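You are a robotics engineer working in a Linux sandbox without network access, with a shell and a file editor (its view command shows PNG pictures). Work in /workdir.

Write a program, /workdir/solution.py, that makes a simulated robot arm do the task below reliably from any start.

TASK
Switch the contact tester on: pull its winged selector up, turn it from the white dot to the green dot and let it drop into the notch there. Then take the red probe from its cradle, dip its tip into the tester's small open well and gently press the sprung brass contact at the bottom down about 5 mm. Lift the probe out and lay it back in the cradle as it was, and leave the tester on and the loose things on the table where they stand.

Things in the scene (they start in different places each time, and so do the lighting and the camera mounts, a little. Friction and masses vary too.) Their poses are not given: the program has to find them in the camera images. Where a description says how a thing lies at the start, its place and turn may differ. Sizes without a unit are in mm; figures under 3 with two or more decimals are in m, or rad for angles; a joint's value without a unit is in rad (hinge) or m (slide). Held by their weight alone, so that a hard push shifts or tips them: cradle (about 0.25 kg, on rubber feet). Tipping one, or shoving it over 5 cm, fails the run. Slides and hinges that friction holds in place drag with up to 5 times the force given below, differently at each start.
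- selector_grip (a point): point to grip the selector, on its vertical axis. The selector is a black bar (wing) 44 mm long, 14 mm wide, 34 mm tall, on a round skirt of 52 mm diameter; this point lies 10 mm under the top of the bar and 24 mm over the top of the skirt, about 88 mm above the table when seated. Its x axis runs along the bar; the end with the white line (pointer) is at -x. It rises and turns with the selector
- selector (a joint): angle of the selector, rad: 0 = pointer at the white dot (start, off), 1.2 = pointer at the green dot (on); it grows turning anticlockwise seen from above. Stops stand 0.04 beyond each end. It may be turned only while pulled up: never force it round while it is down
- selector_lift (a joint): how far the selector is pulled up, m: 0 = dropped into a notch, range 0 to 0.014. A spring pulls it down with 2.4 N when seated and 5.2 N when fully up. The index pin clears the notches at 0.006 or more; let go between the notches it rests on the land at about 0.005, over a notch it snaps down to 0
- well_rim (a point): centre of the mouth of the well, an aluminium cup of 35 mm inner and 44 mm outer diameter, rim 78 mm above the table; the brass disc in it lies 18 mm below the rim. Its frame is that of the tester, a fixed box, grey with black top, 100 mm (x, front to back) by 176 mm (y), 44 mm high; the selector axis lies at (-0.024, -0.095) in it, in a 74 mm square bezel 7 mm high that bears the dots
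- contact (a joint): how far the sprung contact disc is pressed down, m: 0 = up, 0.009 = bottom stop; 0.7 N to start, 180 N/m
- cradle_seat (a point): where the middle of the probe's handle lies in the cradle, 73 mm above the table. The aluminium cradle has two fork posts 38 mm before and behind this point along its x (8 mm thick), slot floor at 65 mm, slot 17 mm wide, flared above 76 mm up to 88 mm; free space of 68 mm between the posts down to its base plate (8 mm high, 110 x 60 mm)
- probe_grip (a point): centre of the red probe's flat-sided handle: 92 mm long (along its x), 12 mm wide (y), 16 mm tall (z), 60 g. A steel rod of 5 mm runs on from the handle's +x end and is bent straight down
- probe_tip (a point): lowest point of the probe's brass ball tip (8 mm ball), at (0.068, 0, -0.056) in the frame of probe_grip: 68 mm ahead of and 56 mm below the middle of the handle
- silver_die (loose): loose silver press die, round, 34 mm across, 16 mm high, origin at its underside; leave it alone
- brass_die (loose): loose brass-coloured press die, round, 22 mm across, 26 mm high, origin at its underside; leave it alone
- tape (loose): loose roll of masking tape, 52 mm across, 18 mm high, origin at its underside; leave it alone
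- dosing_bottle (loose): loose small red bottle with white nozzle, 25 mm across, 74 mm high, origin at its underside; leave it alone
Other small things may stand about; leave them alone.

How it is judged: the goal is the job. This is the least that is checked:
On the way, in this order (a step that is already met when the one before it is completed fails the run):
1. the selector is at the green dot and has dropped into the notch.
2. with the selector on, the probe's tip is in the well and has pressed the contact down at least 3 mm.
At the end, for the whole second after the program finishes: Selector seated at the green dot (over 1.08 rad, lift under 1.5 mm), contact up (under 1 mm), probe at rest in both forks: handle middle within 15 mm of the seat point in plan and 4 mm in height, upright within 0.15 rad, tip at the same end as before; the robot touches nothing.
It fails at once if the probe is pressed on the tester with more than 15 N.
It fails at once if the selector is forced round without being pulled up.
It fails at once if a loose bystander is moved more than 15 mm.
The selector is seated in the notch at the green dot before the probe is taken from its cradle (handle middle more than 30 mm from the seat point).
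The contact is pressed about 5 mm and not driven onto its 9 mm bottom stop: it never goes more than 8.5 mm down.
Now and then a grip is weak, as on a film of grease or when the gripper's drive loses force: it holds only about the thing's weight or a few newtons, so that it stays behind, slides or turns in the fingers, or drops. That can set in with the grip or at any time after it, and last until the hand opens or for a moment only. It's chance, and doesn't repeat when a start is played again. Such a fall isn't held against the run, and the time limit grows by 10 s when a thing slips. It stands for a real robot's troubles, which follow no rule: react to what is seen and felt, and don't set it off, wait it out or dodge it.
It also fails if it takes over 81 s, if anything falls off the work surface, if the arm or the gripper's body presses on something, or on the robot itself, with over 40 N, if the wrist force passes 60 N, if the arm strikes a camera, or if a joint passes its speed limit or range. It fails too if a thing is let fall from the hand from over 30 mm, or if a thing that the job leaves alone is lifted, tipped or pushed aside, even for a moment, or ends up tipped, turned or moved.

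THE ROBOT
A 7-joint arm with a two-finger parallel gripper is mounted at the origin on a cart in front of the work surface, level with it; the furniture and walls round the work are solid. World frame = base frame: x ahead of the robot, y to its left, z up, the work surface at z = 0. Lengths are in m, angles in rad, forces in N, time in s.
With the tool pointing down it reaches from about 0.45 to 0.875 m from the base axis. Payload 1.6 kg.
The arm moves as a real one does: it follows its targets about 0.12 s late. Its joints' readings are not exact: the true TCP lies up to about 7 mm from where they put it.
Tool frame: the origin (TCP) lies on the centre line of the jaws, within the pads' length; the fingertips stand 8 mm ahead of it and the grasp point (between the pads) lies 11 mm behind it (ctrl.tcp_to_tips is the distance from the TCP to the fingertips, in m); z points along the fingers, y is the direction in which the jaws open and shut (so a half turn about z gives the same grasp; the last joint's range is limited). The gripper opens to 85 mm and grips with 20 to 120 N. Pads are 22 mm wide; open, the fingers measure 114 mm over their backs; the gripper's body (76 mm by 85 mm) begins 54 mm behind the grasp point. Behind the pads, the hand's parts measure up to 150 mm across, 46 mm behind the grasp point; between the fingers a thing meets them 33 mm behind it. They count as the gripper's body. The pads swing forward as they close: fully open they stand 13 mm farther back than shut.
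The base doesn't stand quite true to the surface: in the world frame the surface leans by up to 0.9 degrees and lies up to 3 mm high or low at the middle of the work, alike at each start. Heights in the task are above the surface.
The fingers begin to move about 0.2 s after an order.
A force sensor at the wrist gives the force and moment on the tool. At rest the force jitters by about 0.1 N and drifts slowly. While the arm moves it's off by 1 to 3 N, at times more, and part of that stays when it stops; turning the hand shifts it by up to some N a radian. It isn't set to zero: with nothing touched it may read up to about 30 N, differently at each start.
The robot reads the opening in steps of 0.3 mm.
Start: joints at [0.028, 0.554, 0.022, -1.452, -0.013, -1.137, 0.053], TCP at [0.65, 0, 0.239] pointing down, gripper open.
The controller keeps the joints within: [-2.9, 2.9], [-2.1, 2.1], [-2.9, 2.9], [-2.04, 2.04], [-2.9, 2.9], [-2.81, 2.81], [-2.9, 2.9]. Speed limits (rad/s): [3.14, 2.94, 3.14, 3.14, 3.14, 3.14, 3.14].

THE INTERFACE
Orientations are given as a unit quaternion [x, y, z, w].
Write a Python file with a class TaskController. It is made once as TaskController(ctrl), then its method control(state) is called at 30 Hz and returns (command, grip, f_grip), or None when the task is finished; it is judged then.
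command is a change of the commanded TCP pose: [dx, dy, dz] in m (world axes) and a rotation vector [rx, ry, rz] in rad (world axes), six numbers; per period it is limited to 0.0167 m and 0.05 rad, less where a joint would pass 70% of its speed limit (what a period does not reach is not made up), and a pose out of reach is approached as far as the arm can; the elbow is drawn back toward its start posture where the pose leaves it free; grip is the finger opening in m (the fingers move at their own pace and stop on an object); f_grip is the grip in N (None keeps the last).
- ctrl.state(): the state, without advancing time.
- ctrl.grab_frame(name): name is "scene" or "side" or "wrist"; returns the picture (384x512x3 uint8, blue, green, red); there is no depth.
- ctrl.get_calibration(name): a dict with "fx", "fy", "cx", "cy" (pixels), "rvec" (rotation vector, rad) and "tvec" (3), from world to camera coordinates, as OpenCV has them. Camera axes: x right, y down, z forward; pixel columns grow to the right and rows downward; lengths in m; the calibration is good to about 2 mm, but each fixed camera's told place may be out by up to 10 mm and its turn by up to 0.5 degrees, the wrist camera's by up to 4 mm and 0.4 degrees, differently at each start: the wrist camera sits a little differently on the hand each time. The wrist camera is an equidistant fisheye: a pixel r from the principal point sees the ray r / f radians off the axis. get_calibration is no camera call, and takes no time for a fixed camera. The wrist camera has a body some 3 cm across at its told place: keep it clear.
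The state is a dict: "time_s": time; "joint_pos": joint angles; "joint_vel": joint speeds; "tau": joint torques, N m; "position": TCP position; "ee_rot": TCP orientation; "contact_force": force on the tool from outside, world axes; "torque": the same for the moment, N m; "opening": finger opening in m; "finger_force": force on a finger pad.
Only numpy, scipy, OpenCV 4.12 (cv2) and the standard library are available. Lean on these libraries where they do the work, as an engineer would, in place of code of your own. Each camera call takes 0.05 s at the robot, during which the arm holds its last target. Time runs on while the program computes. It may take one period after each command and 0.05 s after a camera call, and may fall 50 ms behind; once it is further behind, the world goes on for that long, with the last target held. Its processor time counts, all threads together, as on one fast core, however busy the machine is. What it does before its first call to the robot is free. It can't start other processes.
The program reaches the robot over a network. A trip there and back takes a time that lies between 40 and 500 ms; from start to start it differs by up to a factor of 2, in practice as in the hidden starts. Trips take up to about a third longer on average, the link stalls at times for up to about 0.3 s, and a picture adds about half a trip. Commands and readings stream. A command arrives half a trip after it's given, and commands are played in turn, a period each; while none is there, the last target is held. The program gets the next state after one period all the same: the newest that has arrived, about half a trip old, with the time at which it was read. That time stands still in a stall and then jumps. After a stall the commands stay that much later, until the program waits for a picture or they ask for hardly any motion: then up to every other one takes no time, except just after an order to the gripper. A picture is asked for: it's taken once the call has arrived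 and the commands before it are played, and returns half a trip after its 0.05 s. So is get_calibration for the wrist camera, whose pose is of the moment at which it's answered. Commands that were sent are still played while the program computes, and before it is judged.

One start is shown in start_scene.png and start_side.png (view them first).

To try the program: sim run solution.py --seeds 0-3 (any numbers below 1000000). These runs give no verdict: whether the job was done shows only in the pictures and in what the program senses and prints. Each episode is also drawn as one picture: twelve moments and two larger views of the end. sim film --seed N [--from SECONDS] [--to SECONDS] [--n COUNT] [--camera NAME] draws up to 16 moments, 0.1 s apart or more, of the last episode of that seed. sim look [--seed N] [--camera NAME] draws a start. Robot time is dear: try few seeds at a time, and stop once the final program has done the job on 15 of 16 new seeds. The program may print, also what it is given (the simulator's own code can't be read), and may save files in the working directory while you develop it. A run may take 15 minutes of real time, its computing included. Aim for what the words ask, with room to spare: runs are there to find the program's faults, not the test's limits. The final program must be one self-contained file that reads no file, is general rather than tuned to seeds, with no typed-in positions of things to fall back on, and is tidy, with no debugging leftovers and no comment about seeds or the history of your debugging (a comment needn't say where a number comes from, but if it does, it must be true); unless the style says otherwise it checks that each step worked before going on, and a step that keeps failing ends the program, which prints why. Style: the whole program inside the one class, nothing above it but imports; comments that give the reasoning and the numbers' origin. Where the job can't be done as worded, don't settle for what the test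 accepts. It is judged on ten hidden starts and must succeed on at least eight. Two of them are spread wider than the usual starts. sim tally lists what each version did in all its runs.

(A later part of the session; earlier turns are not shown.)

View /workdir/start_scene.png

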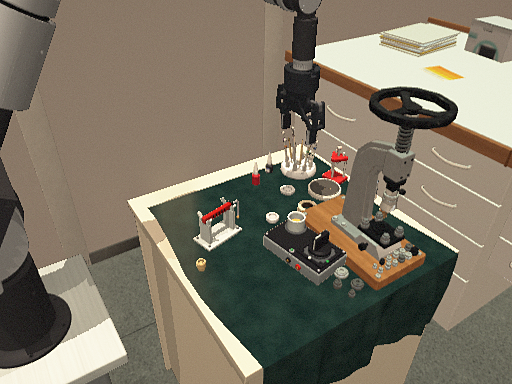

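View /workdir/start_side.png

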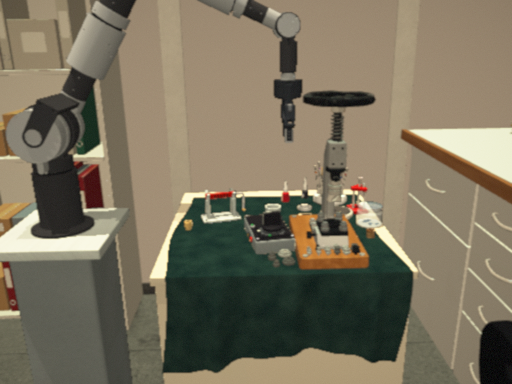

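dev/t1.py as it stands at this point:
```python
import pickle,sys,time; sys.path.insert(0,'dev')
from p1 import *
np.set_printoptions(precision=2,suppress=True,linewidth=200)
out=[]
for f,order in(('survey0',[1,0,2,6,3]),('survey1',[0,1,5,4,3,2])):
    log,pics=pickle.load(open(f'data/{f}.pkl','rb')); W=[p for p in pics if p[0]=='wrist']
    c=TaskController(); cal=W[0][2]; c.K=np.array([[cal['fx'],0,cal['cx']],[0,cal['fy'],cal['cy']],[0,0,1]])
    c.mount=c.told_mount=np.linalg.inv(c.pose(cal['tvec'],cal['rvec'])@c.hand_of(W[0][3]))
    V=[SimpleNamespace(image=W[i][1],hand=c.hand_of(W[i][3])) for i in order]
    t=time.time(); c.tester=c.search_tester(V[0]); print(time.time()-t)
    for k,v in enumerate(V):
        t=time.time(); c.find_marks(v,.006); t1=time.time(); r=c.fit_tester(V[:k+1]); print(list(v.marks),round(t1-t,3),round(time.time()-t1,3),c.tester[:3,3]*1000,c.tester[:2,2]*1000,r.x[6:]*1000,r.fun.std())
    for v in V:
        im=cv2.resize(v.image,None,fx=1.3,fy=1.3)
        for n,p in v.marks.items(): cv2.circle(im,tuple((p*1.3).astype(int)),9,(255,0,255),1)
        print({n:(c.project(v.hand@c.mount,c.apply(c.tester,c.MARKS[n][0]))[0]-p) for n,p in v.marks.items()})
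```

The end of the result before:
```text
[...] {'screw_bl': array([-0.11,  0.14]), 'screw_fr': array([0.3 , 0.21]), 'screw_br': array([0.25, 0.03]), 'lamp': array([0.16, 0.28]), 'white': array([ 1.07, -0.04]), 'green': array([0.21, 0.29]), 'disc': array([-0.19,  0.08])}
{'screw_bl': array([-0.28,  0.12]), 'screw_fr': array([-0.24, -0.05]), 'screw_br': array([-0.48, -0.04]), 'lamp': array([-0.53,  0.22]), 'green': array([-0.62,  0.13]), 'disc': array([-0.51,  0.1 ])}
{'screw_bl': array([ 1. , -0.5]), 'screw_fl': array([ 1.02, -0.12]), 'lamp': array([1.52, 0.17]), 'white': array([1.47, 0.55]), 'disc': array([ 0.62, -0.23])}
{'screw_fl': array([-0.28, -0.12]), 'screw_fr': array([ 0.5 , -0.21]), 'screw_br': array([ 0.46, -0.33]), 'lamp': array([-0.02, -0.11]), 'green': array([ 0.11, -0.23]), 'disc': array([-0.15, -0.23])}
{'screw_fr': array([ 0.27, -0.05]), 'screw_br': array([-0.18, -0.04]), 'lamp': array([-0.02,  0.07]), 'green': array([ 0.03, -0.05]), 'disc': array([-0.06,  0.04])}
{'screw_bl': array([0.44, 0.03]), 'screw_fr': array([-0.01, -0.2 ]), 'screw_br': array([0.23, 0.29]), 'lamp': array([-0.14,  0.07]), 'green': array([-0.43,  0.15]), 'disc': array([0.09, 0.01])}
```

```bash
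cd /workdir; cat >> dev/t1.py <<'E'
    red=lambda im:(im[...,2].astype(np.float32)-im[...,:2].max(2))/(im[...,2]+15.)
    sel=[0,1,4] if f=='survey0' else [0]
    U=[V[i] for i in sel]+([SimpleNamespace(image=W[6][1],hand=c.hand_of(W[6][3]))] if f=='survey1' else [])
    C=[]
    for v in U:
        m=(cv2.resize(red(v.image),None,fx=3,fy=3,interpolation=cv2.INTER_LINEAR)>.42).astype(np.uint8)
        k=max(cv2.findContours(m,cv2.RETR_EXTERNAL,cv2.CHAIN_APPROX_NONE)[0],key=lambda k:cv2.arcLength(k,1) if k[:,0,1].mean()<700 else 0)
        C.append((k[::3,0]+.5)/3-.5)
    pts=c.cast(U[0].hand@c.mount,C[0],.078); (cx,cy),(a,b),an=cv2.minAreaRect(pts[:,:2].astype(np.float32)); print(cx,cy,a,b,an)
    yaw=np.radians(an if a>b else an-90)
    def outl(x,v):
        T=c.pose(x[:3],[0,0,x[3]]); B=np.array(list(itertools.product([-x[4],x[4]],[-x[5],x[5]],[-x[6],x[6]])))
        B=np.concatenate([B*[s,1,1] for s in (1,.5,0)])
        return cv2.convexHull(c.project(v.hand@c.mount,c.apply(T,B)).astype(np.float32))
    def res(x): return np.concatenate([[cv2.pointPolygonTest(h,tuple(p),True) for p in k] for h,k in zip([outl(x,v) for v in U],C)])
    r=least_squares(lambda x:res(x/1000-1),1000+1000*np.array([cx,cy,.073,yaw,.045,.006,.008]),diff_step=1e-4,loss='cauchy',f_scale=.5); x=r.x/1000-1; print('PROBE',x*1000,np.median(abs(r.fun)))
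    for v,k in zip(U,C):
        im=cv2.resize(v.image,None,fx=5,fy=5,interpolation=cv2.INTER_CUBIC); cv2.polylines(im,[((outl(x,v)+.5)*5).astype(int)],1,(255,255,0))
        for p in k: cv2.circle(im,tuple(((p+.5)*5).astype(int)),1,(0,255,0))
        T=c.pose(x[:3],[0,0,x[3]])
        for p in c.project(v.hand@c.mount,c.apply(T,[[.068,0,-.052],[.068,0,0],[.046,0,.008]])): cv2.circle(im,tuple(((p+.5)*5).astype(int)),4,(255,0,255),-1)
        u=int(k[:,0].mean()*5); w=max(0,int(k[:,1].min()*5)-300); out.append(cv2.copyMakeBorder(im,0,0,200,200,0)[w:w+1000,u:u+400])
cv2.imwrite('m.png',np.hstack(out))
E
python3 dev/t1.py | grep -B1 PROBE
```

View /workdir/m.png

```text
0.5835657119750977 0.05249727517366409 0.014170704409480095 0.08857609331607819 87.08573150634766
PROBE [583.62  52.78  77.03 -44.43  43.38   4.77   6.51] 0.42135610473227636
--
0.5587732791900635 0.05229928344488144 0.0883636623620987 0.013536518439650536 9.148469924926758
PROBE [558.56  52.53  76.62 157.25  42.98   5.02   4.56] 0.3562536041846594
```

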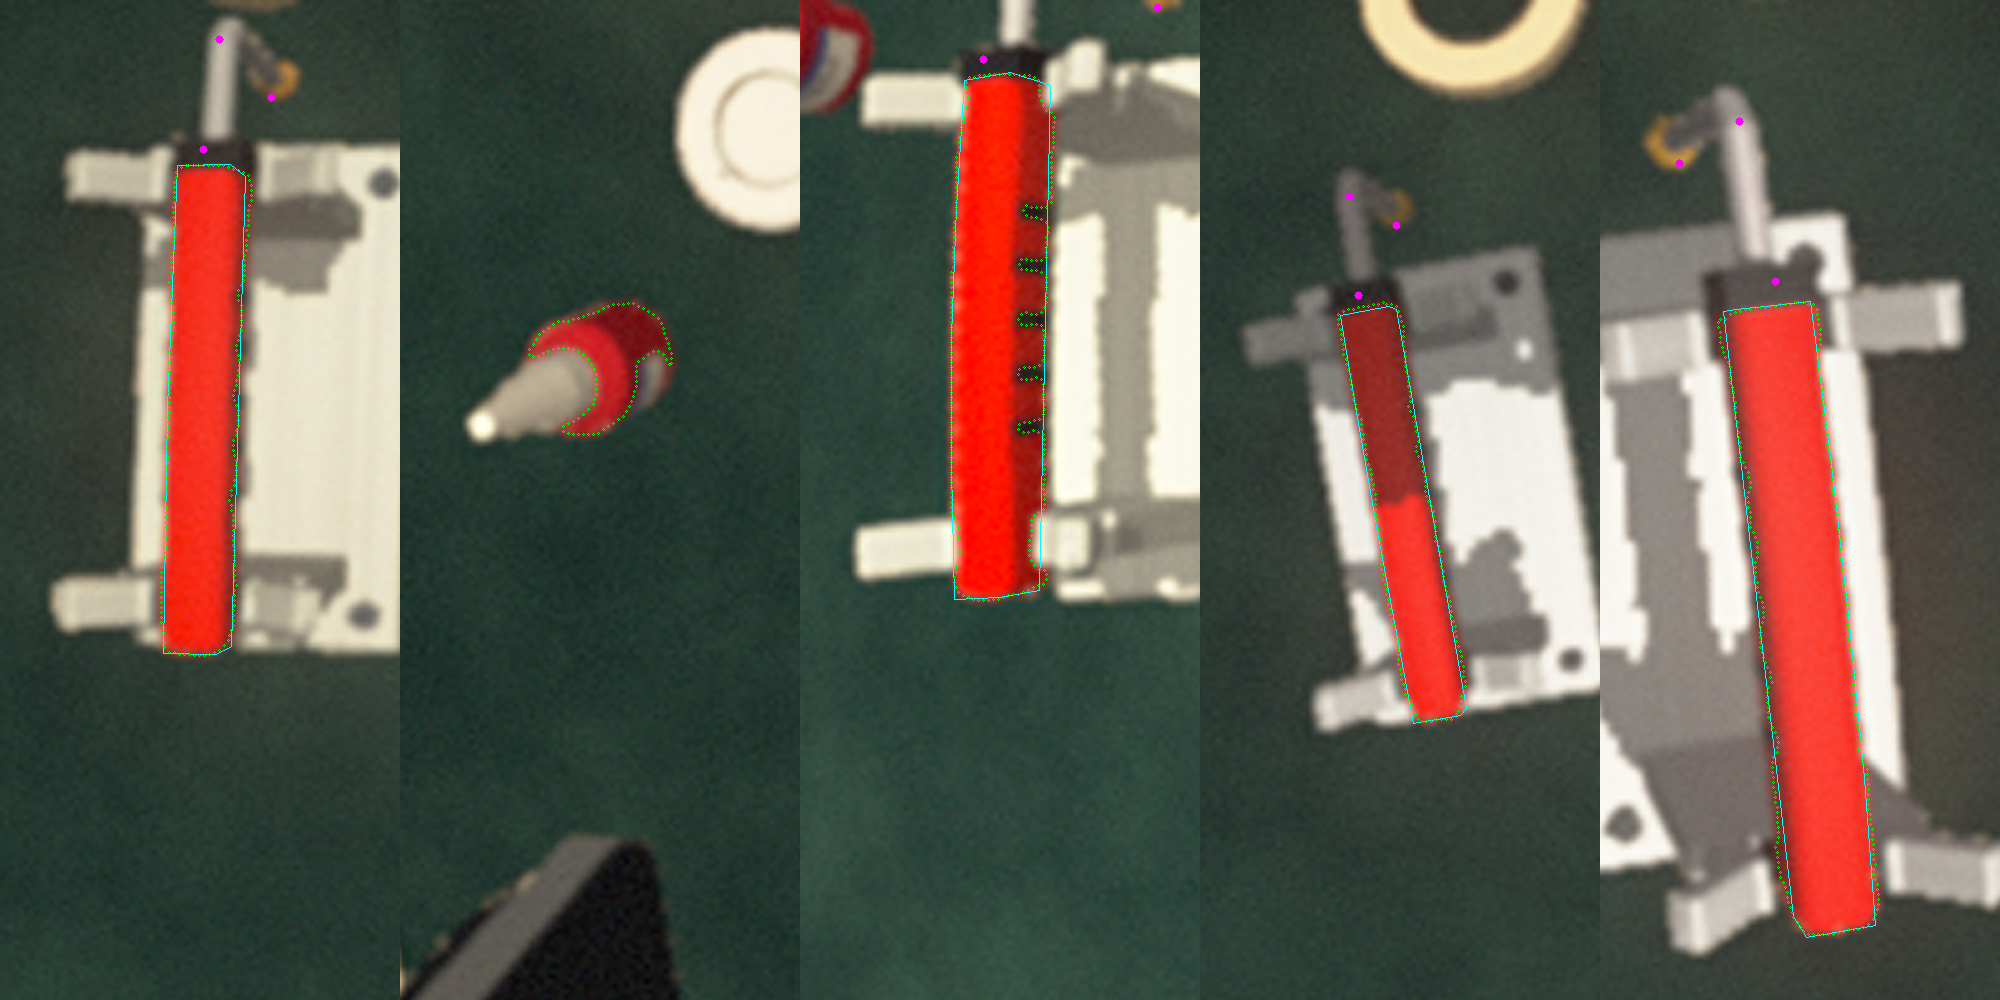

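```bash
cd /workdir; cat > solution.py <<'E'
import itertools
from types import SimpleNamespace

import cv2
import numpy as np
from scipy.optimize import least_squares
from scipy.spatial import cKDTree
from scipy.spatial.transform import Rotation


class TaskController:
    RATE = 30
    FLIP = np.diag([1.0, -1.0, -1.0, 1.0])
    RIM_HEIGHT = 0.078
    SELECTOR = np.array([-0.024, -0.095, 0.010])
    ON = 1.2
    MARKS = {
        "screw_bl": ((0.0194, 0.030, -0.033), 0.003),
        "screw_fl": ((-0.0672, 0.030, -0.033), 0.003),
        "screw_fr": ((-0.0672, -0.1314, -0.033), 0.003),
        "screw_br": ((0.0194, -0.1314, -0.033), 0.003),
        "lamp": ((-0.0662, -0.0507, -0.0315), 0.006),
        "white": ((-0.0577, -0.095, -0.026), 0.0037),
        "green": ((-0.0367, -0.1295, -0.026), 0.0037),
        "disc": ((0.0, 0.0, -0.018), 0.004),
    }
    DISC = np.array([0.0, 0.0, -0.018])
    POINTER = np.array([-0.0124, 0.0, 0.010])
    SEAT_HEIGHT = 0.073
    TIP = np.array([0.068, 0.0, -0.056])
    BALL = np.array([0.068, 0.0, -0.052])
    HANDLE = np.array([(x, sy * y, sz * z) for x in (-0.046, -0.017, 0.012, 0.041)
                       for y, z in ((0.004, 0.008), (0.006, 0.006)) for sy in (-1, 1) for sz in (-1, 1)])

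    class GiveUp(Exception):
        """A step has failed for good."""

    def __init__(self, ctrl):
        self.ctrl = ctrl
        self.opening, self.squeeze = 0.085, 20.0
        self.wrenches = []
        self.job = self.run()

    def control(self, state):
        self.state = state
        self.wrenches.append(np.r_[state["contact_force"], state["torque"]])
        try:
            return next(self.job), self.opening, self.squeeze
        except StopIteration:
            self.say("done")
        except self.GiveUp as why:
            self.say(f"stopped: {why}")
        return None

    def say(self, text):
        print(f"{self.state['time_s']:5.1f} s  {text}")

    # ------------------------------------------------------------------ job

    def run(self):
        self.connect()
        yield from self.survey()
        yield from self.switch_on()
        yield from self.test_contact()

    def connect(self):
        before = self.ctrl.state()["time_s"]
        told = self.ctrl.get_calibration("wrist")
        self.state = self.ctrl.state()
        self.trip = float(np.clip(self.state["time_s"] - before, 0.07, 0.5))
        self.K = np.array([[told["fx"], 0, told["cx"]], [0, told["fy"], told["cy"]], [0, 0, 1]])
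        self.target = self.hand()
        self.mount = self.told_mount = np.linalg.inv(self.pose(told["tvec"], told["rvec"]) @ self.target)

    def survey(self):
        self.tester = self.seat = None
        for place in ((0.48, 0.0, 0.34), (0.46, 0.1, 0.34), (0.46, -0.1, 0.34), (0.53, 0.0, 0.38)):
            yield from self.glide(self.pose(place))
            view = yield from self.look()
            if self.tester is None and self.search_tester(view):
                self.views = [view]
                self.fit_tester(self.views)
            if self.seat is None:
                self.seat = self.search_probe(view)
            if self.tester is not None and self.seat is not None:
                return
        raise self.GiveUp("can't find the " + ("tester" if self.tester is None else "probe"))

    def over_selector(self, angle, height):
        return self.tester @ self.pose(self.SELECTOR + (0, 0, height), (0, 0, angle))

    def inspect_selector(self, angle):
        yield from self.travel(self.over_selector(angle, 0.06))
        view = yield from self.look()
        self.find_marks(view, 0.008)
        if len(view.marks) < 3:
            raise self.GiveUp("can't make out the tester from close by")
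        self.views.append(view)
        self.fit_tester(self.views)
        return view

    def switch_on(self):
        yield from self.inspect_selector(self.ON)
        idle_on = yield from self.feel()
        view = yield from self.inspect_selector(0.0)
        idle_off = yield from self.feel()
        for _ in range(5):
            seen = self.read_selector(view)
            if seen is None:
                raise self.GiveUp("can't see the selector's pointer")
            angle, lift = seen
            self.say(f"selector at {angle:.2f} rad, {lift * 1000:.1f} mm up")
            if angle > self.ON - 0.08 and lift < 0.0025:
                return
            angle = yield from self.work_selector(angle, 0.005 * (lift > 0.0025), (idle_on - idle_off) / self.ON)
            yield from self.release(0.04)
            yield from self.glide(self.over_selector(angle, 0.06))
            self.opening = 0.085
            view = yield from self.inspect_selector(angle)
        raise self.GiveUp("the selector won't go into the notch at the green dot")

    def work_selector(self, angle, lift, drift):
        self.opening = 0.04
        depth = -0.008
        yield from self.travel(self.over_selector(angle, lift + depth), speed=0.1, limit=8)
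        idle = yield from self.feel()
        if not (yield from self.close(20, 0.014)):
            return angle
        felt = (yield from self.feel()) - idle
        self.say(f"gripped {felt.round(2)}")
        before = self.read_selector((yield from self.look(0)), angle)
        yield from self.glide(self.target @ self.pose((0, 0, 0.011 - lift)), speed=0.03, limit=15)
        after = self.read_selector((yield from self.look()), angle)
        felt = (yield from self.feel()) - idle
        self.say(f"pulled {felt.round(2)} {before} {after}")
        if felt[2] > -3:
            return angle
        start = self.target
        for share in self.ramp(3.0):
            yield self.send(start @ self.pose(turn=(0, 0, share * (self.ON - angle))))
            if np.linalg.norm(self.wrench(3)[:3] - idle[:3]) > 35:
                break
        yield from self.hold(self.lag())
        self.say(f"turned {((yield from self.feel()) - idle - drift * self.ON).round(2)}")
        yield from self.glide(self.target @ self.pose((0, 0, -0.010)), speed=0.03, limit=12)
        return self.ON

    def test_contact(self):
        self.opening = 0.05
        yield from self.travel(self.seat @ self.pose((0, 0, 0.075)))
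        view = yield from self.look()
        self.seat = self.fit_probe(view, self.seat)
        self.say(f"probe {self.seat[:3, 3].round(4)}")
        grasp = self.seat @ self.pose((0.004, 0, -0.013))
        self.opening = 0.035
        yield from self.travel(grasp, speed=0.12, limit=8)
        grasp = self.hand()
        held = np.linalg.inv(grasp) @ self.seat
        held[1, 3] = 0
        yield from self.close(50, 0.012)
        yield from self.look(0)
        yield from self.glide(self.target @ self.pose((0, 0, 0.093)), speed=0.15)
        yield from self.look()
        yaw = self.press_heading()
        touch = self.tester @ self.pose(self.DISC, (0, 0, yaw)) @ self.pose(-self.TIP) @ np.linalg.inv(held)
        yield from self.travel(touch @ self.pose((0, 0, 0.05)))
        view = yield from self.look()
        self.find_marks(view, 0.008)
        self.say(f"marks {list(view.marks)}")
        yield from self.travel(touch @ self.pose((0, 0, 0.007)), speed=0.08, limit=5)
        yield from self.press(touch[2, 3])
        yield from self.glide(touch @ self.pose((0, 0, 0.05)), speed=0.1)
        yield from self.travel(grasp @ self.pose((0, 0, 0.093)))
        yield from self.look()
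        yield from self.travel(grasp @ self.pose((0, 0, 0.028)), speed=0.15, limit=6)
        yield from self.glide(grasp, speed=0.03, limit=6)
        yield from self.hold(self.lag())
        yield from self.release(0.035)
        yield from self.glide(self.seat @ self.pose((0, 0, 0.075)), speed=0.15)
        view = yield from self.look()
        self.say(f"probe {self.fit_probe(view, self.seat)[:3, 3].round(4)}")

    def press_heading(self):
        local = np.linalg.inv(self.tester) @ self.seat
        first = np.arctan2(local[1, 0], local[0, 0])
        yaws = np.arange(-2.0, 0.41, 0.1)
        places = self.apply(self.tester, -self.TIP[0] * np.c_[np.cos(yaws), np.sin(yaws), 0 * yaws])[:, :2]
        cramped = np.maximum(0.45 - np.linalg.norm(places, axis=1), 0)
        crowded = np.maximum(0.09 - np.linalg.norm(places - self.seat[:2, 3], axis=1), 0)
        return yaws[np.argmin(np.abs(yaws - first) + 25 * cramped + 50 * crowded)]

    def press(self, expected):
        idle = yield from self.feel(0.4)
        levels = expected + np.arange(-0.008, 0.007, 0.0001)
        cost = 0.5 * ((levels - expected) / 0.002) ** 2
        offset = self.state["position"][2] - self.target[2, 3]
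        while True:
            depth = levels - self.state["position"][2]
            due = np.where(depth > 0, 0.7 + 180 * depth, 0)
            cost += 0.5 * ((self.wrenches[-1][2] - idle[2] - due) / 0.3) ** 2
            level = levels[np.argmin(cost)]
            way = self.target[2, 3] + offset - (level - 0.005)
            if way < 0.0001:
                break
            yield self.send(self.pose((0, 0, -min(way, 0.005 / self.RATE))) @ self.target)
        yield from self.hold(self.lag())
        felt = (yield from self.feel(0.4)) - idle
        self.say(f"pressed {felt.round(3)} level {(level - expected) * 1000:.1f} depth {(level - self.state['position'][2]) * 1000:.1f}")
        yield from self.look(0)

    # --------------------------------------------------------------- motion

    @staticmethod
    def pose(shift=(0, 0, 0), turn=(0, 0, 0)):
        T = np.eye(4)
        T[:3, :3] = cv2.Rodrigues(np.array(turn, float))[0]
        T[:3, 3] = shift
        return T

    @staticmethod
    def apply(T, points):
        return np.asarray(points) @ T[:3, :3].T + T[:3, 3]

    @staticmethod
    def change(start, end):
        """Shift and rotation vector, in world axes, from one pose to another."""
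        return end[:3, 3] - start[:3, 3], Rotation.from_matrix(end[:3, :3] @ start[:3, :3].T).as_rotvec()

    def hand(self):
        return self.pose(self.state["position"], Rotation.from_quat(self.state["ee_rot"]).as_rotvec()) @ self.FLIP

    def wrench(self, count):
        return np.mean(self.wrenches[-count:], axis=0)

    def lag(self):
        return self.trip + 0.25

    def send(self, goal):
        step = np.concatenate(self.change(self.target, goal))
        self.target = goal
        return step

    def ramp(self, seconds):
        count = int(np.ceil(seconds * self.RATE))
        return (1 - np.cos(np.pi * np.arange(1, count + 1) / count)) / 2

    def hold(self, seconds):
        for _ in range(round(seconds * self.RATE)):
            yield np.zeros(6)

    def feel(self, seconds=0.2):
        yield from self.hold(seconds)
        return self.wrench(round(seconds * self.RATE))

    def glide(self, goal, speed=0.3, limit=15):
        start, idle = self.target, self.wrench(4)
        shift, turn = self.change(start, goal)
        way, angle = np.linalg.norm(shift), np.linalg.norm(turn)
        seconds = max(np.pi / 2 * max(way / speed, angle / 1.3), 2.2 * np.sqrt(way), 0.9 * np.sqrt(angle), 0.1)
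        for share in self.ramp(seconds):
            if np.linalg.norm((self.wrench(3) - idle)[:3]) > limit:
                self.say(f"bumped {(self.wrench(3) - idle).round(1)}")
                return False
            step = self.pose(turn=share * turn) @ start
            step[:3, 3] = start[:3, 3] + share * shift
            yield self.send(step)
        return True

    def travel(self, goal, speed=0.3, limit=15):
        for _ in range(4):
            if not (yield from self.glide(goal, speed, limit)):
                return False
            yield from self.hold(self.lag())
            for _ in range(self.RATE):
                if np.abs(self.state["joint_vel"]).max() < 0.03:
                    break
                yield np.zeros(6)
            self.target = self.hand()
            shift, turn = self.change(self.target, goal)
            if np.linalg.norm(shift) < 0.0015 and np.linalg.norm(turn) < 0.01:
                return True
            self.say(f"off {shift.round(4)} {turn.round(3)}")
        raise self.GiveUp("the arm can't reach where it has to go")

    def close(self, force, width):
        self.opening, self.squeeze = 0.0, force
        yield from self.hold(self.lag())
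        recent = []
        for _ in range(2 * self.RATE):
            recent.append((self.state["time_s"], self.state["opening"]))
            if len(recent) > 5 and recent[-1][0] - recent[-5][0] > 0.1 and recent[-5][1] - recent[-1][1] < 0.0004 and recent[-1][1] < width + 0.008:
                break
            yield np.zeros(6)
        self.say(f"closed to {self.state['opening']:.4f} {self.state['finger_force']:.1f}")
        return abs(self.state["opening"] - width) < 0.003

    def release(self, opening):
        self.opening = opening
        for _ in range(2 * self.RATE):
            yield np.zeros(6)
            if self.state["opening"] > opening - 0.008:
                return
        raise self.GiveUp("the gripper won't open")

    # --------------------------------------------------------------- vision

    def look(self, settle=0.2):
        yield from self.hold(settle)
        image = self.ctrl.grab_frame("wrist")
        self.state = self.ctrl.state()
        return SimpleNamespace(image=image.astype(np.float32), hand=self.hand(), marks={})

    def project(self, camera, points):
        local = self.apply(np.linalg.inv(camera), points).reshape(-1, 1, 3)
        return cv2.fisheye.projectPoints(local, np.zeros(3), np.zeros(3), self.K, np.zeros(4))[0].reshape(-1, 2)

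    def cast(self, camera, pixels, height):
        flat = cv2.fisheye.undistortPoints(np.array(pixels, float).reshape(-1, 1, 2), self.K, np.zeros(4))
        rays = np.c_[flat.reshape(-1, 2), np.ones(len(flat))] @ camera[:3, :3].T
        return camera[:3, 3] + rays * ((height - camera[2, 3]) / rays[:, 2:])

    def sample(self, layer, camera, points):
        pixels = self.project(camera, points).astype(np.float32)
        return cv2.remap(layer.astype(np.float32), pixels[None], None, cv2.INTER_LINEAR)[0]

    @staticmethod
    def brass(view):
        blue, green, red = cv2.split(view.image)
        return ((blue < 0.6 * red) & (green > 0.55 * red) & (green < 1.05 * red) & (red > 60)).astype(np.float32)

    def search_tester(self, view):
        camera = view.hand @ self.mount
        light = view.image.max(axis=2)
        ground = cv2.morphologyEx(light, cv2.MORPH_OPEN, cv2.getStructuringElement(cv2.MORPH_ELLIPSE, (13, 13)))
        peaks = cv2.GaussianBlur(light - ground, (0, 0), 1.2)
        spots = np.argwhere((peaks == cv2.dilate(peaks, np.ones((7, 7)))) & (peaks > 30) & (ground < 130))[:, ::-1]
        if len(spots) < 4:
            return False
        model = np.array([point for name, (point, _) in self.MARKS.items() if name != "disc"])
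        seen = [self.cast(camera, spots, self.RIM_HEIGHT + z)[:, :2] @ [1, 1j] for z in model[:, 2]]
        flat = model[:, :2] @ [1, 1j]
        turns, origins = [], []
        for a, b in itertools.combinations(range(4), 2):
            ratio = (seen[b][None, :] - seen[a][:, None]) / (flat[b] - flat[a])
            i, j = np.nonzero(np.abs(np.abs(ratio) - 1) < 0.04)
            turns.append(ratio[i, j] / np.abs(ratio[i, j]))
            origins.append((seen[a][i] + seen[b][j] - turns[-1] * (flat[a] + flat[b])) / 2)
        turns, origins = np.concatenate(turns), np.concatenate(origins)
        score = np.zeros(len(turns))
        for mark, points in zip(flat, seen):
            due = origins + turns * mark
            gap = cKDTree(np.c_[points.real, points.imag]).query(np.c_[due.real, due.imag])[0]
            score += np.exp(-0.5 * (gap / 0.003) ** 2)
        brass = cv2.blur(self.brass(view), (9, 9))
        for k in np.argsort(-score)[:150]:
            self.tester = self.pose((origins[k].real, origins[k].imag, self.RIM_HEIGHT), (0, 0, np.angle(turns[k])))
            lid = self.apply(self.tester, [(-0.05, y, -0.034) for y in np.linspace(-0.04, 0.01, 5)])
            if self.sample(brass, camera, self.apply(self.tester, self.DISC))[0] > 0.3 and np.median(self.sample(light, camera, lid)) < 130:
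                self.find_marks(view, 0.005)
                if len(view.marks) >= 5:
                    return True
        self.tester = None
        return False

    @staticmethod
    def outlines(layer, guess, half):
        """Outlines of the bright patches near a pixel, at several levels, as (area, centre, outline)."""
        if not (0 < guess[0] < layer.shape[1] and 0 < guess[1] < layer.shape[0]):
            return
        middle, half = np.round(guess), int(half)
        patch = cv2.getRectSubPix(layer, (2 * half + 1, 2 * half + 1), tuple(middle))
        patch = cv2.resize(cv2.GaussianBlur(patch, (0, 0), 0.6), None, fx=4, fy=4, interpolation=cv2.INTER_CUBIC)
        for level in np.linspace(np.percentile(patch, 20), patch.max(), 10)[2:-2]:
            for line in cv2.findContours((patch > level).astype(np.uint8), cv2.RETR_EXTERNAL, cv2.CHAIN_APPROX_NONE)[0]:
                line = ((line[:, 0] + 0.5) / 4 - 0.5 + middle - half).astype(np.float32)
                m = cv2.moments(line)
                if m["m00"] > 1:
                    yield m["m00"], np.array([m["m10"], m["m01"]]) / m["m00"], line

    def find_marks(self, view, reach):
        camera = view.hand @ self.mount
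        light = view.image.max(axis=2)
        copper = (view.image[..., 2] - view.image[..., 1]) / (view.image[..., 2] + 20)
        view.marks = {}
        for name, (point, radius) in self.MARKS.items():
            world = self.apply(self.tester, point)
            scale = self.K[0, 0] / np.linalg.norm(world - camera[:3, 3])
            guess, found = self.project(camera, world)[0], []
            for area, centre, line in self.outlines(copper if name == "disc" else light, guess, (radius + reach) * scale + 4):
                size = np.sqrt(area / np.pi)
                if (0.65 * radius * scale < size < 1.3 * radius * scale + 0.5 and size > 0.8 * cv2.minEnclosingCircle(line)[1]
                        and np.linalg.norm(centre - guess) < reach * scale):
                    found.append(centre)
            if len(found) >= 2:
                view.marks[name] = np.median(found, axis=0)

    def fit_tester(self, views):
        start, sets = self.tester, []
        for view in views:
            away = np.linalg.norm(view.hand[:3, 3] - views[-1].hand[:3, 3])
            sets.append((view.hand, [self.MARKS[name][0] for name in view.marks], np.array(list(view.marks.values())), 0.3 + 4 * away))

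        def unpack(x):
            return start @ self.pose(x[:3], x[3:6]), self.told_mount @ self.pose(x[6:9], x[9:])

        def misfit(x):
            tester, mount = unpack(x)
            parts = [((self.project(hand @ mount, self.apply(tester, points)) - pixels) / sigma).ravel()
                     for hand, points, pixels, sigma in sets]
            priors = [x[6:9] / 0.002, x[9:] / 0.004, tester[:2, 2] / 0.015, [(tester[2, 3] - self.RIM_HEIGHT) / 0.006]]
            return np.concatenate(parts + priors)

        fit = least_squares(misfit, np.zeros(12), loss="soft_l1", x_scale=0.001, ftol=1e-4)
        self.tester, self.mount = unpack(fit.x)
        self.say(f"tester {(self.tester[:3, 3] * 1000).round(1)} {(self.tester[:2, 2] * 1000).round(0)} mount {(fit.x[6:] * 1000).round(1)} n {len(views[-1].marks)} rms {fit.fun.std():.2f}")

    def read_selector(self, view, near=None):
        camera = view.hand @ self.mount
        white = view.image.min(axis=2)

        def pointer(angle, lift, along=0.0):
            return self.apply(self.over_selector(angle, lift), self.POINTER + (along, 0, 0))

        angles = np.arange(-0.05, self.ON + 0.06, 0.05) if near is None else [near]
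        trials = [(angle, lift) for angle in angles for lift in (0, 0.005, 0.01)]
        points = [pointer(*trial, along) for trial in trials for along in (-0.007, 0, 0.007)]
        guess = trials[np.argmax(self.sample(white, camera, points).reshape(-1, 3).min(axis=1))]
        pixel, end = self.project(camera, [pointer(*guess), pointer(*guess, 0.0095)])
        length, found = 2 * np.linalg.norm(end - pixel), []
        for _, _, line in self.outlines(white, pixel, length):
            centre, sides, _ = cv2.minAreaRect(line)
            if 0.8 < max(sides) / length < 1.3 and min(sides) < 0.4 * length and np.linalg.norm(centre - pixel) < 0.5 * length:
                found.append(centre)
        if not found:
            return None
        centre = np.median(found, axis=0)
        return least_squares(lambda x: self.project(camera, pointer(*x))[0] - centre, guess, x_scale=(0.1, 0.001)).x

    @staticmethod
    def red_outlines(view):
        red = view.image[..., 2]
        redness = cv2.GaussianBlur((red - view.image[..., :2].max(axis=2)) / (red + 15), (0, 0), 0.6)
        redness[view.image[..., 1] > view.image[..., 0] + 0.17 * red] = 0
        mask = (cv2.resize(redness, None, fx=3, fy=3) > 0.4).astype(np.uint8)
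        lines = cv2.findContours(mask, cv2.RETR_EXTERNAL, cv2.CHAIN_APPROX_NONE)[0]
        return [(line[::3, 0] + 0.5) / 3 - 0.5 for line in lines if cv2.contourArea(line) > 9 * 150]

    def tip_evidence(self, view, probe):
        camera = view.hand @ self.mount
        light, dim = view.image.max(axis=2), view.image.min(axis=2)
        steel = (dim > 0.75 * light) & (light > 70)
        rod = [(x, 0, 0) for x in np.linspace(0.054, 0.066, 4)] + [(0.068, 0, z) for z in np.linspace(-0.01, -0.04, 4)]
        ball = cv2.dilate(cv2.blur(self.brass(view), (3, 3)), np.ones((9, 9)))
        collar = [(0.044, y, z) for y, z in ((0, 0), (0, 0.004), (0.003, 0.004), (-0.003, 0.004))]
        black = (light < 90) & (view.image[..., 1] < view.image[..., 2] + 8)
        return sum(self.sample(layer, camera, self.apply(probe, points)).mean()
                   for layer, points in ((steel, rod), (ball, [self.BALL]), (black, collar)))

    def search_probe(self, view):
        camera, found = view.hand @ self.mount, []
        for line in self.red_outlines(view):
            centre, sides, angle = cv2.minAreaRect(self.cast(camera, line, self.SEAT_HEIGHT + 0.004)[:, :2].astype(np.float32))
            if 0.07 < max(sides) < 0.105 and 0.007 < min(sides) < 0.03:
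                yaw = np.radians(angle if sides[0] > sides[1] else angle - 90)
                for end in (0, np.pi):
                    found.append(self.pose((*centre, self.SEAT_HEIGHT), (0, 0, yaw + end)) @ self.pose((0.0025, 0, 0)))
        self.say(f"probe evidence {[round(float(self.tip_evidence(view, p)), 2) for p in found]}")
        return max(found, key=lambda probe: self.tip_evidence(view, probe), default=None)

    def silhouette(self, camera, probe):
        return cv2.convexHull(self.project(camera, self.apply(probe, self.HANDLE)).astype(np.float32))

    def fit_probe(self, view, guess):
        camera = view.hand @ self.mount
        up = self.tester[:3, 2]
        start = guess.copy()
        start[:3, :3] = Rotation.align_vectors(up, guess[:3, 2])[0].as_matrix() @ guess[:3, :3]
        start[:3, 3] -= up * (up @ (guess[:3, 3] - self.tester[:3, 3]) + self.RIM_HEIGHT - self.SEAT_HEIGHT)
        middle = self.project(camera, start[:3, 3])[0]
        line = min(self.red_outlines(view), key=lambda line: np.linalg.norm(line.mean(axis=0) - middle))[::2]

        def unpack(x):
            return start @ self.pose(x[:3], (0, 0, x[3]))

        def misfit(x):
            hull = self.silhouette(camera, unpack((x - 100) / 1000))
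            gaps = [cv2.pointPolygonTest(hull, tuple(point), True) for point in line]
            return np.r_[gaps, (x[2] - 100) / 2]

        fit = least_squares(misfit, np.full(4, 100.0), diff_step=1e-3, loss="soft_l1", f_scale=0.7, ftol=1e-4)
        self.say(f"fit {(fit.x - 100).round(1)} {np.abs(fit.fun).mean():.2f}")
        return unpack((fit.x - 100) / 1000)
E
cat > dev/tail.py <<'E'


import pickle as _pk, os as _os, time as _tm
_Base = TaskController
class TaskController(_Base):
    def __init__(self, ctrl):
        self._log, self._pics, self._said = [], [], []
        super().__init__(ctrl)
    def say(self, text):
        self._said.append((self.state['time_s'], text)); super().say(text)
    def look(self, *a, **k):
        v = yield from super().look(*a, **k)
        self._pics.append(dict(image=v.image.astype(np.uint8), hand=v.hand, t=self.state['time_s'], opening=self.state['opening'],
            **{n: getattr(self, n, None) for n in ('mount', 'told_mount', 'tester', 'seat', 'K', 'held')}))
        return v
    def control(self, state):
        try:
            out = super().control(state)
        except Exception:
            import traceback; print(traceback.format_exc()); out = None
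        self._log.append((dict(state), self.target.copy(), self.opening))
        if out is None:
            name = '/workdir/data/r%s.pkl' % _os.urandom(3).hex()
            _pk.dump((self._log, self._pics, self._said), open(name, 'wb')); print('LOG', name)
        return out
E
cat > go.sh <<'E'
#!/bin/bash
# usage: go.sh seeds [extra dev tail]
cd /workdir; cat solution.py dev/tail.py $2 > dev/run.py; sim run dev/run.py --seeds $1 | tee dev/last.txt
python3 - <<'P'
import re,os
t=open('/workdir/dev/last.txt').read()
for s,body in re.findall(r'seed (\d+): (.*?)(?=\nseed \d+: |\Z)',t,re.S):
    m=re.search(r'LOG (\S+)',body)
    if m: os.replace(m[1],f'/workdir/data/s{s}.pkl')
P
E
chmod +x go.sh
cat > dev/t2.py <<'E'
import pickle,sys; sys.path.insert(0,'.')
from solution import *
for f,order in(('survey0',[1,6,3]),('survey1',[0,3,2,6])):
    log,pics=pickle.load(open(f'data/{f}.pkl','rb')); W=[p for p in pics if p[0]=='wrist']
    c=TaskController(None); cal=W[0][2]; c.K=np.array([[cal['fx'],0,cal['cx']],[0,cal['fy'],cal['cy']],[0,0,1]])
    c.state=W[0][3]; c.mount=c.told_mount=np.linalg.inv(c.pose(cal['tvec'],cal['rvec'])@c.hand()); V=[]
    for i in order: c.state=W[i][3]; V.append(SimpleNamespace(image=W[i][1].astype(np.float32),hand=c.hand()))
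    print(c.search_tester(V[0])); c.fit_tester(V[:1]); s=c.search_probe(V[0]); print(s)
    for k in (1,2): c.find_marks(V[k],.008); c.fit_tester(V[:k+1]); print(c.read_selector(V[k]))
    print(c.fit_probe(V[-1],s))
E
python3 dev/t2.py
```

```text
True
  9.3 s  tester [576.2 -91.   79.4] [-17.  -6.] mount [-0.  -0.   0.1 -0.8  0.3  0.1] n 7 rms 0.36
  9.3 s  probe evidence [3.0, 0.04]
[[ 0.99862101  0.05249845  0.          0.58311243]
 [-0.05249845  0.99862101  0.          0.0552064 ]
 [ 0.          0.          1.          0.073     ]
 [ 0.          0.          0.          1.        ]]
  9.3 s  tester [579.5 -93.4  79.1] [-20.   1.] mount [ 2.  -2.1 -0.3  2.9  2.3  0.2] n 7 rms 0.56
[0.02676612 0.00178779]
  9.3 s  tester [579.3 -93.6  79.4] [-22.  -0.] mount [ 1.4 -1.7 -0.2  3.5  3.9  0.4] n 8 rms 0.60
[-0.14474011  0.00871194]
  9.3 s  fit [ 3.6  2.4 -4.8 -6.9] 1.18
[[ 9.97997087e-01  5.93346867e-02 -2.19364668e-02  5.86928559e-01]
 [-5.93572359e-02  9.98236733e-01 -3.77665498e-04  5.74278588e-02]
 [ 2.18753783e-02  1.67899710e-03  9.99759295e-01  6.98776988e-02]
 [ 0.00000000e+00  0.00000000e+00  0.00000000e+00  1.00000000e+00]]
True
 16.1 s  tester [426.6 -34.1  75.8] [-11.  -7.] mount [ 0.   0.1 -0.2 -0.8  0.4  0.1] n 7 rms 0.67
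 16.1 s  probe evidence [2.74, 0.31]
[[ 0.98730565 -0.15883187  0.          0.55884573]
 [ 0.15883187  0.98730565  0.          0.05219268]
 [ 0.          0.          1.          0.073     ]
 [ 0.          0.          0.          1.        ]]
 16.1 s  tester [430.5 -33.6  76.7] [-11.  -2.] mount [-0.2 -2.2 -0.6  1.6  1.  -0.5] n 5 rms 0.35
[0.06574594 0.00104197]
 16.1 s  tester [429.5 -33.5  76.7] [-14.  -1.] mount [-1.7 -2.  -0.6  0.8  3.6  0.8] n 6 rms 0.48
[0.04556149 0.00101438]
 16.1 s  fit [ 0.7 -1.8 -7.9 -3.1] 1.16
[[ 9.87692618e-01 -1.55780844e-01 -1.39864788e-02  5.59891228e-01]
 [ 1.55777993e-01  9.87791237e-01 -1.29976923e-03  5.05146826e-02]
 [ 1.40182003e-02 -8.95013121e-04  9.99901340e-01  6.57056759e-02]
 [ 0.00000000e+00  0.00000000e+00  0.00000000e+00  1.00000000e+00]]
```

```bash
cd /workdir; python3 - <<'E'
s=open('solution.py').read()
s=s.replace('''    def silhouette(self, camera, probe):
        return cv2.convexHull(self.project(camera, self.apply(probe, self.HANDLE)).astype(np.float32))
''','''    def silhouette(self, camera, probe, girth):
        return cv2.convexHull(self.project(camera, self.apply(probe, self.HANDLE * (1, girth, girth))).astype(np.float32))
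''')
s=s.replace("unpack((x - 100) / 1000))\n            gaps","unpack((x - 100) / 1000), x[4] / 100)\n            gaps").replace("np.full(4, 100.0)","np.full(5, 100.0)")
s=s.replace('''            centre, sides, _ = cv2.minAreaRect(line)
            if 0.8 < max(sides) / length < 1.3 and min(sides) < 0.4 * length and np.linalg.norm(centre - pixel) < 0.5 * length:
                found.append(centre)
        if not found:
            return None
        centre = np.median(found, axis=0)
        return least_squares(lambda x: self.project(camera, pointer(*x))[0] - centre, guess, x_scale=(0.1, 0.001)).x
''','''            centre, sides, _ = cv2.minAreaRect(line)
            if 0.8 < max(sides) / length < 1.3 and min(sides) < 0.4 * length and np.linalg.norm(centre - pixel) < 0.5 * length:
                along = cv2.fitLine(line, cv2.DIST_L2, 0, 0.01, 0.01)[:2, 0]
                found.append(np.r_[centre, along * np.sign(along @ (end - pixel))])
        if not found:
            return None
        centre, along = np.median(found, axis=0).reshape(2, 2)

        def misfit(x):
            middle, inner = self.project(camera, [pointer(*x), pointer(*x, 0.0095)])
            return np.r_[middle - centre, 4 * (inner - middle) @ (-along[1], along[0])]

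        return least_squares(misfit, guess, x_scale=(0.1, 0.001)).x
''')
open('solution.py','w').write(s)
E
python3 dev/t2.py | grep -v '^ \[\|^\[\['; ./go.sh 1
```

```text
True
  9.3 s  tester [576.2 -91.   79.4] [-17.  -6.] mount [-0.  -0.   0.1 -0.8  0.3  0.1] n 7 rms 0.36
  9.3 s  probe evidence [3.0, 0.04]
  9.3 s  tester [579.5 -93.4  79.1] [-20.   1.] mount [ 2.  -2.1 -0.3  2.9  2.3  0.2] n 7 rms 0.56
[-0.03218403  0.00288029]
  9.3 s  tester [579.3 -93.6  79.4] [-22.  -0.] mount [ 1.4 -1.7 -0.2  3.5  3.9  0.4] n 8 rms 0.60
[-0.03965838  0.00476934]
  9.3 s  fit [  3.4  -1.1   1.   -5.3 -11.6] 0.81
True
 16.1 s  tester [426.6 -34.1  75.8] [-11.  -7.] mount [ 0.   0.1 -0.2 -0.8  0.4  0.1] n 7 rms 0.67
 16.1 s  probe evidence [2.74, 0.31]
 16.1 s  tester [430.5 -33.6  76.7] [-11.  -2.] mount [-0.2 -2.2 -0.6  1.6  1.  -0.5] n 5 rms 0.35
[-0.0108461   0.00174872]
 16.1 s  tester [429.5 -33.5  76.7] [-14.  -1.] mount [-1.7 -2.  -0.6  0.8  3.6  0.8] n 6 rms 0.48
[0.01496909 0.00071825]
 16.1 s  fit [  1.4  -0.7  -1.5  -4.2 -15. ] 0.50
seed 1: ran (42.81 s, 0.25 s of it while the program computed)
  peaks (forces smoothed over 0.04 s; joint_speed as a share of its limit): {'wrist_N': 8.14, 'joint_speed': 0.46}
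  printed:
      1.5 s  tester [576.2 -90.8  78.4] [-6. -4.] mount [-0.  -0.   0.  -0.4  0.2  0.1] n 8 rms 0.33
      1.5 s  probe evidence [3.0, 0.0]
      5.1 s  tester [578.8 -93.8  79.4] [-15.  -0.] mount [ 2.  -2.1 -0.3  1.5  2.7  1.1] n 8 rms 0.58
      8.6 s  tester [578.7 -93.8  79.2] [-16.   1.] mount [ 2.1 -2.3 -0.3  0.9  2.9  0.4] n 7 rms 0.55
      8.7 s  selector at 0.00 rad, -0.2 mm up
     11.0 s  closed to 0.0137 27.4
     11.2 s  gripped [ 0.27 -1.94  0.52 -0.36 -0.06 -0.03]
     12.7 s  pulled [ 2.51 -5.47 -4.95 -1.08 -0.51 -0.03] [-0.00613763  0.00058123] [-0.01177129  0.01077403]
     16.2 s  turned [ 1.25 -4.36 -5.06 -0.92 -0.31 -0.05]
     18.6 s  tester [578.7 -93.8  79.5] [-17.   1.] mount [ 2.1 -2.3 -0.4  0.6  2.8  0.2] n 7 rms 0.63
     18.6 s  selector at 1.20 rad, 1.5 mm up
     22.2 s  fit [-1.8 -1.9 -8.1  2.8 -2.3] 0.25
     22.2 s  probe [0.5814 0.0534 0.0664]
     24.4 s  closed to 0.0114 50.6
     27.7 s  marks ['screw_bl', 'screw_fr', 'screw_br', 'lamp', 'white']
     33.9 s  pressed [-0.296 -0.222  1.481 -0.013 -0.093 -0.004] level -7.9 depth 4.9
     41.4 s  fit [ 0.7  0.9 -7.   6.3 -3.4] 0.24
     41.4 s  probe [0.5821 0.0543 0.0674]
     41.4 s  done
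    LOG /workdir/data/r279aa0.pkl
seed 1 drawn, picture: /workdir/pics/film_3_1.png
1 run
```

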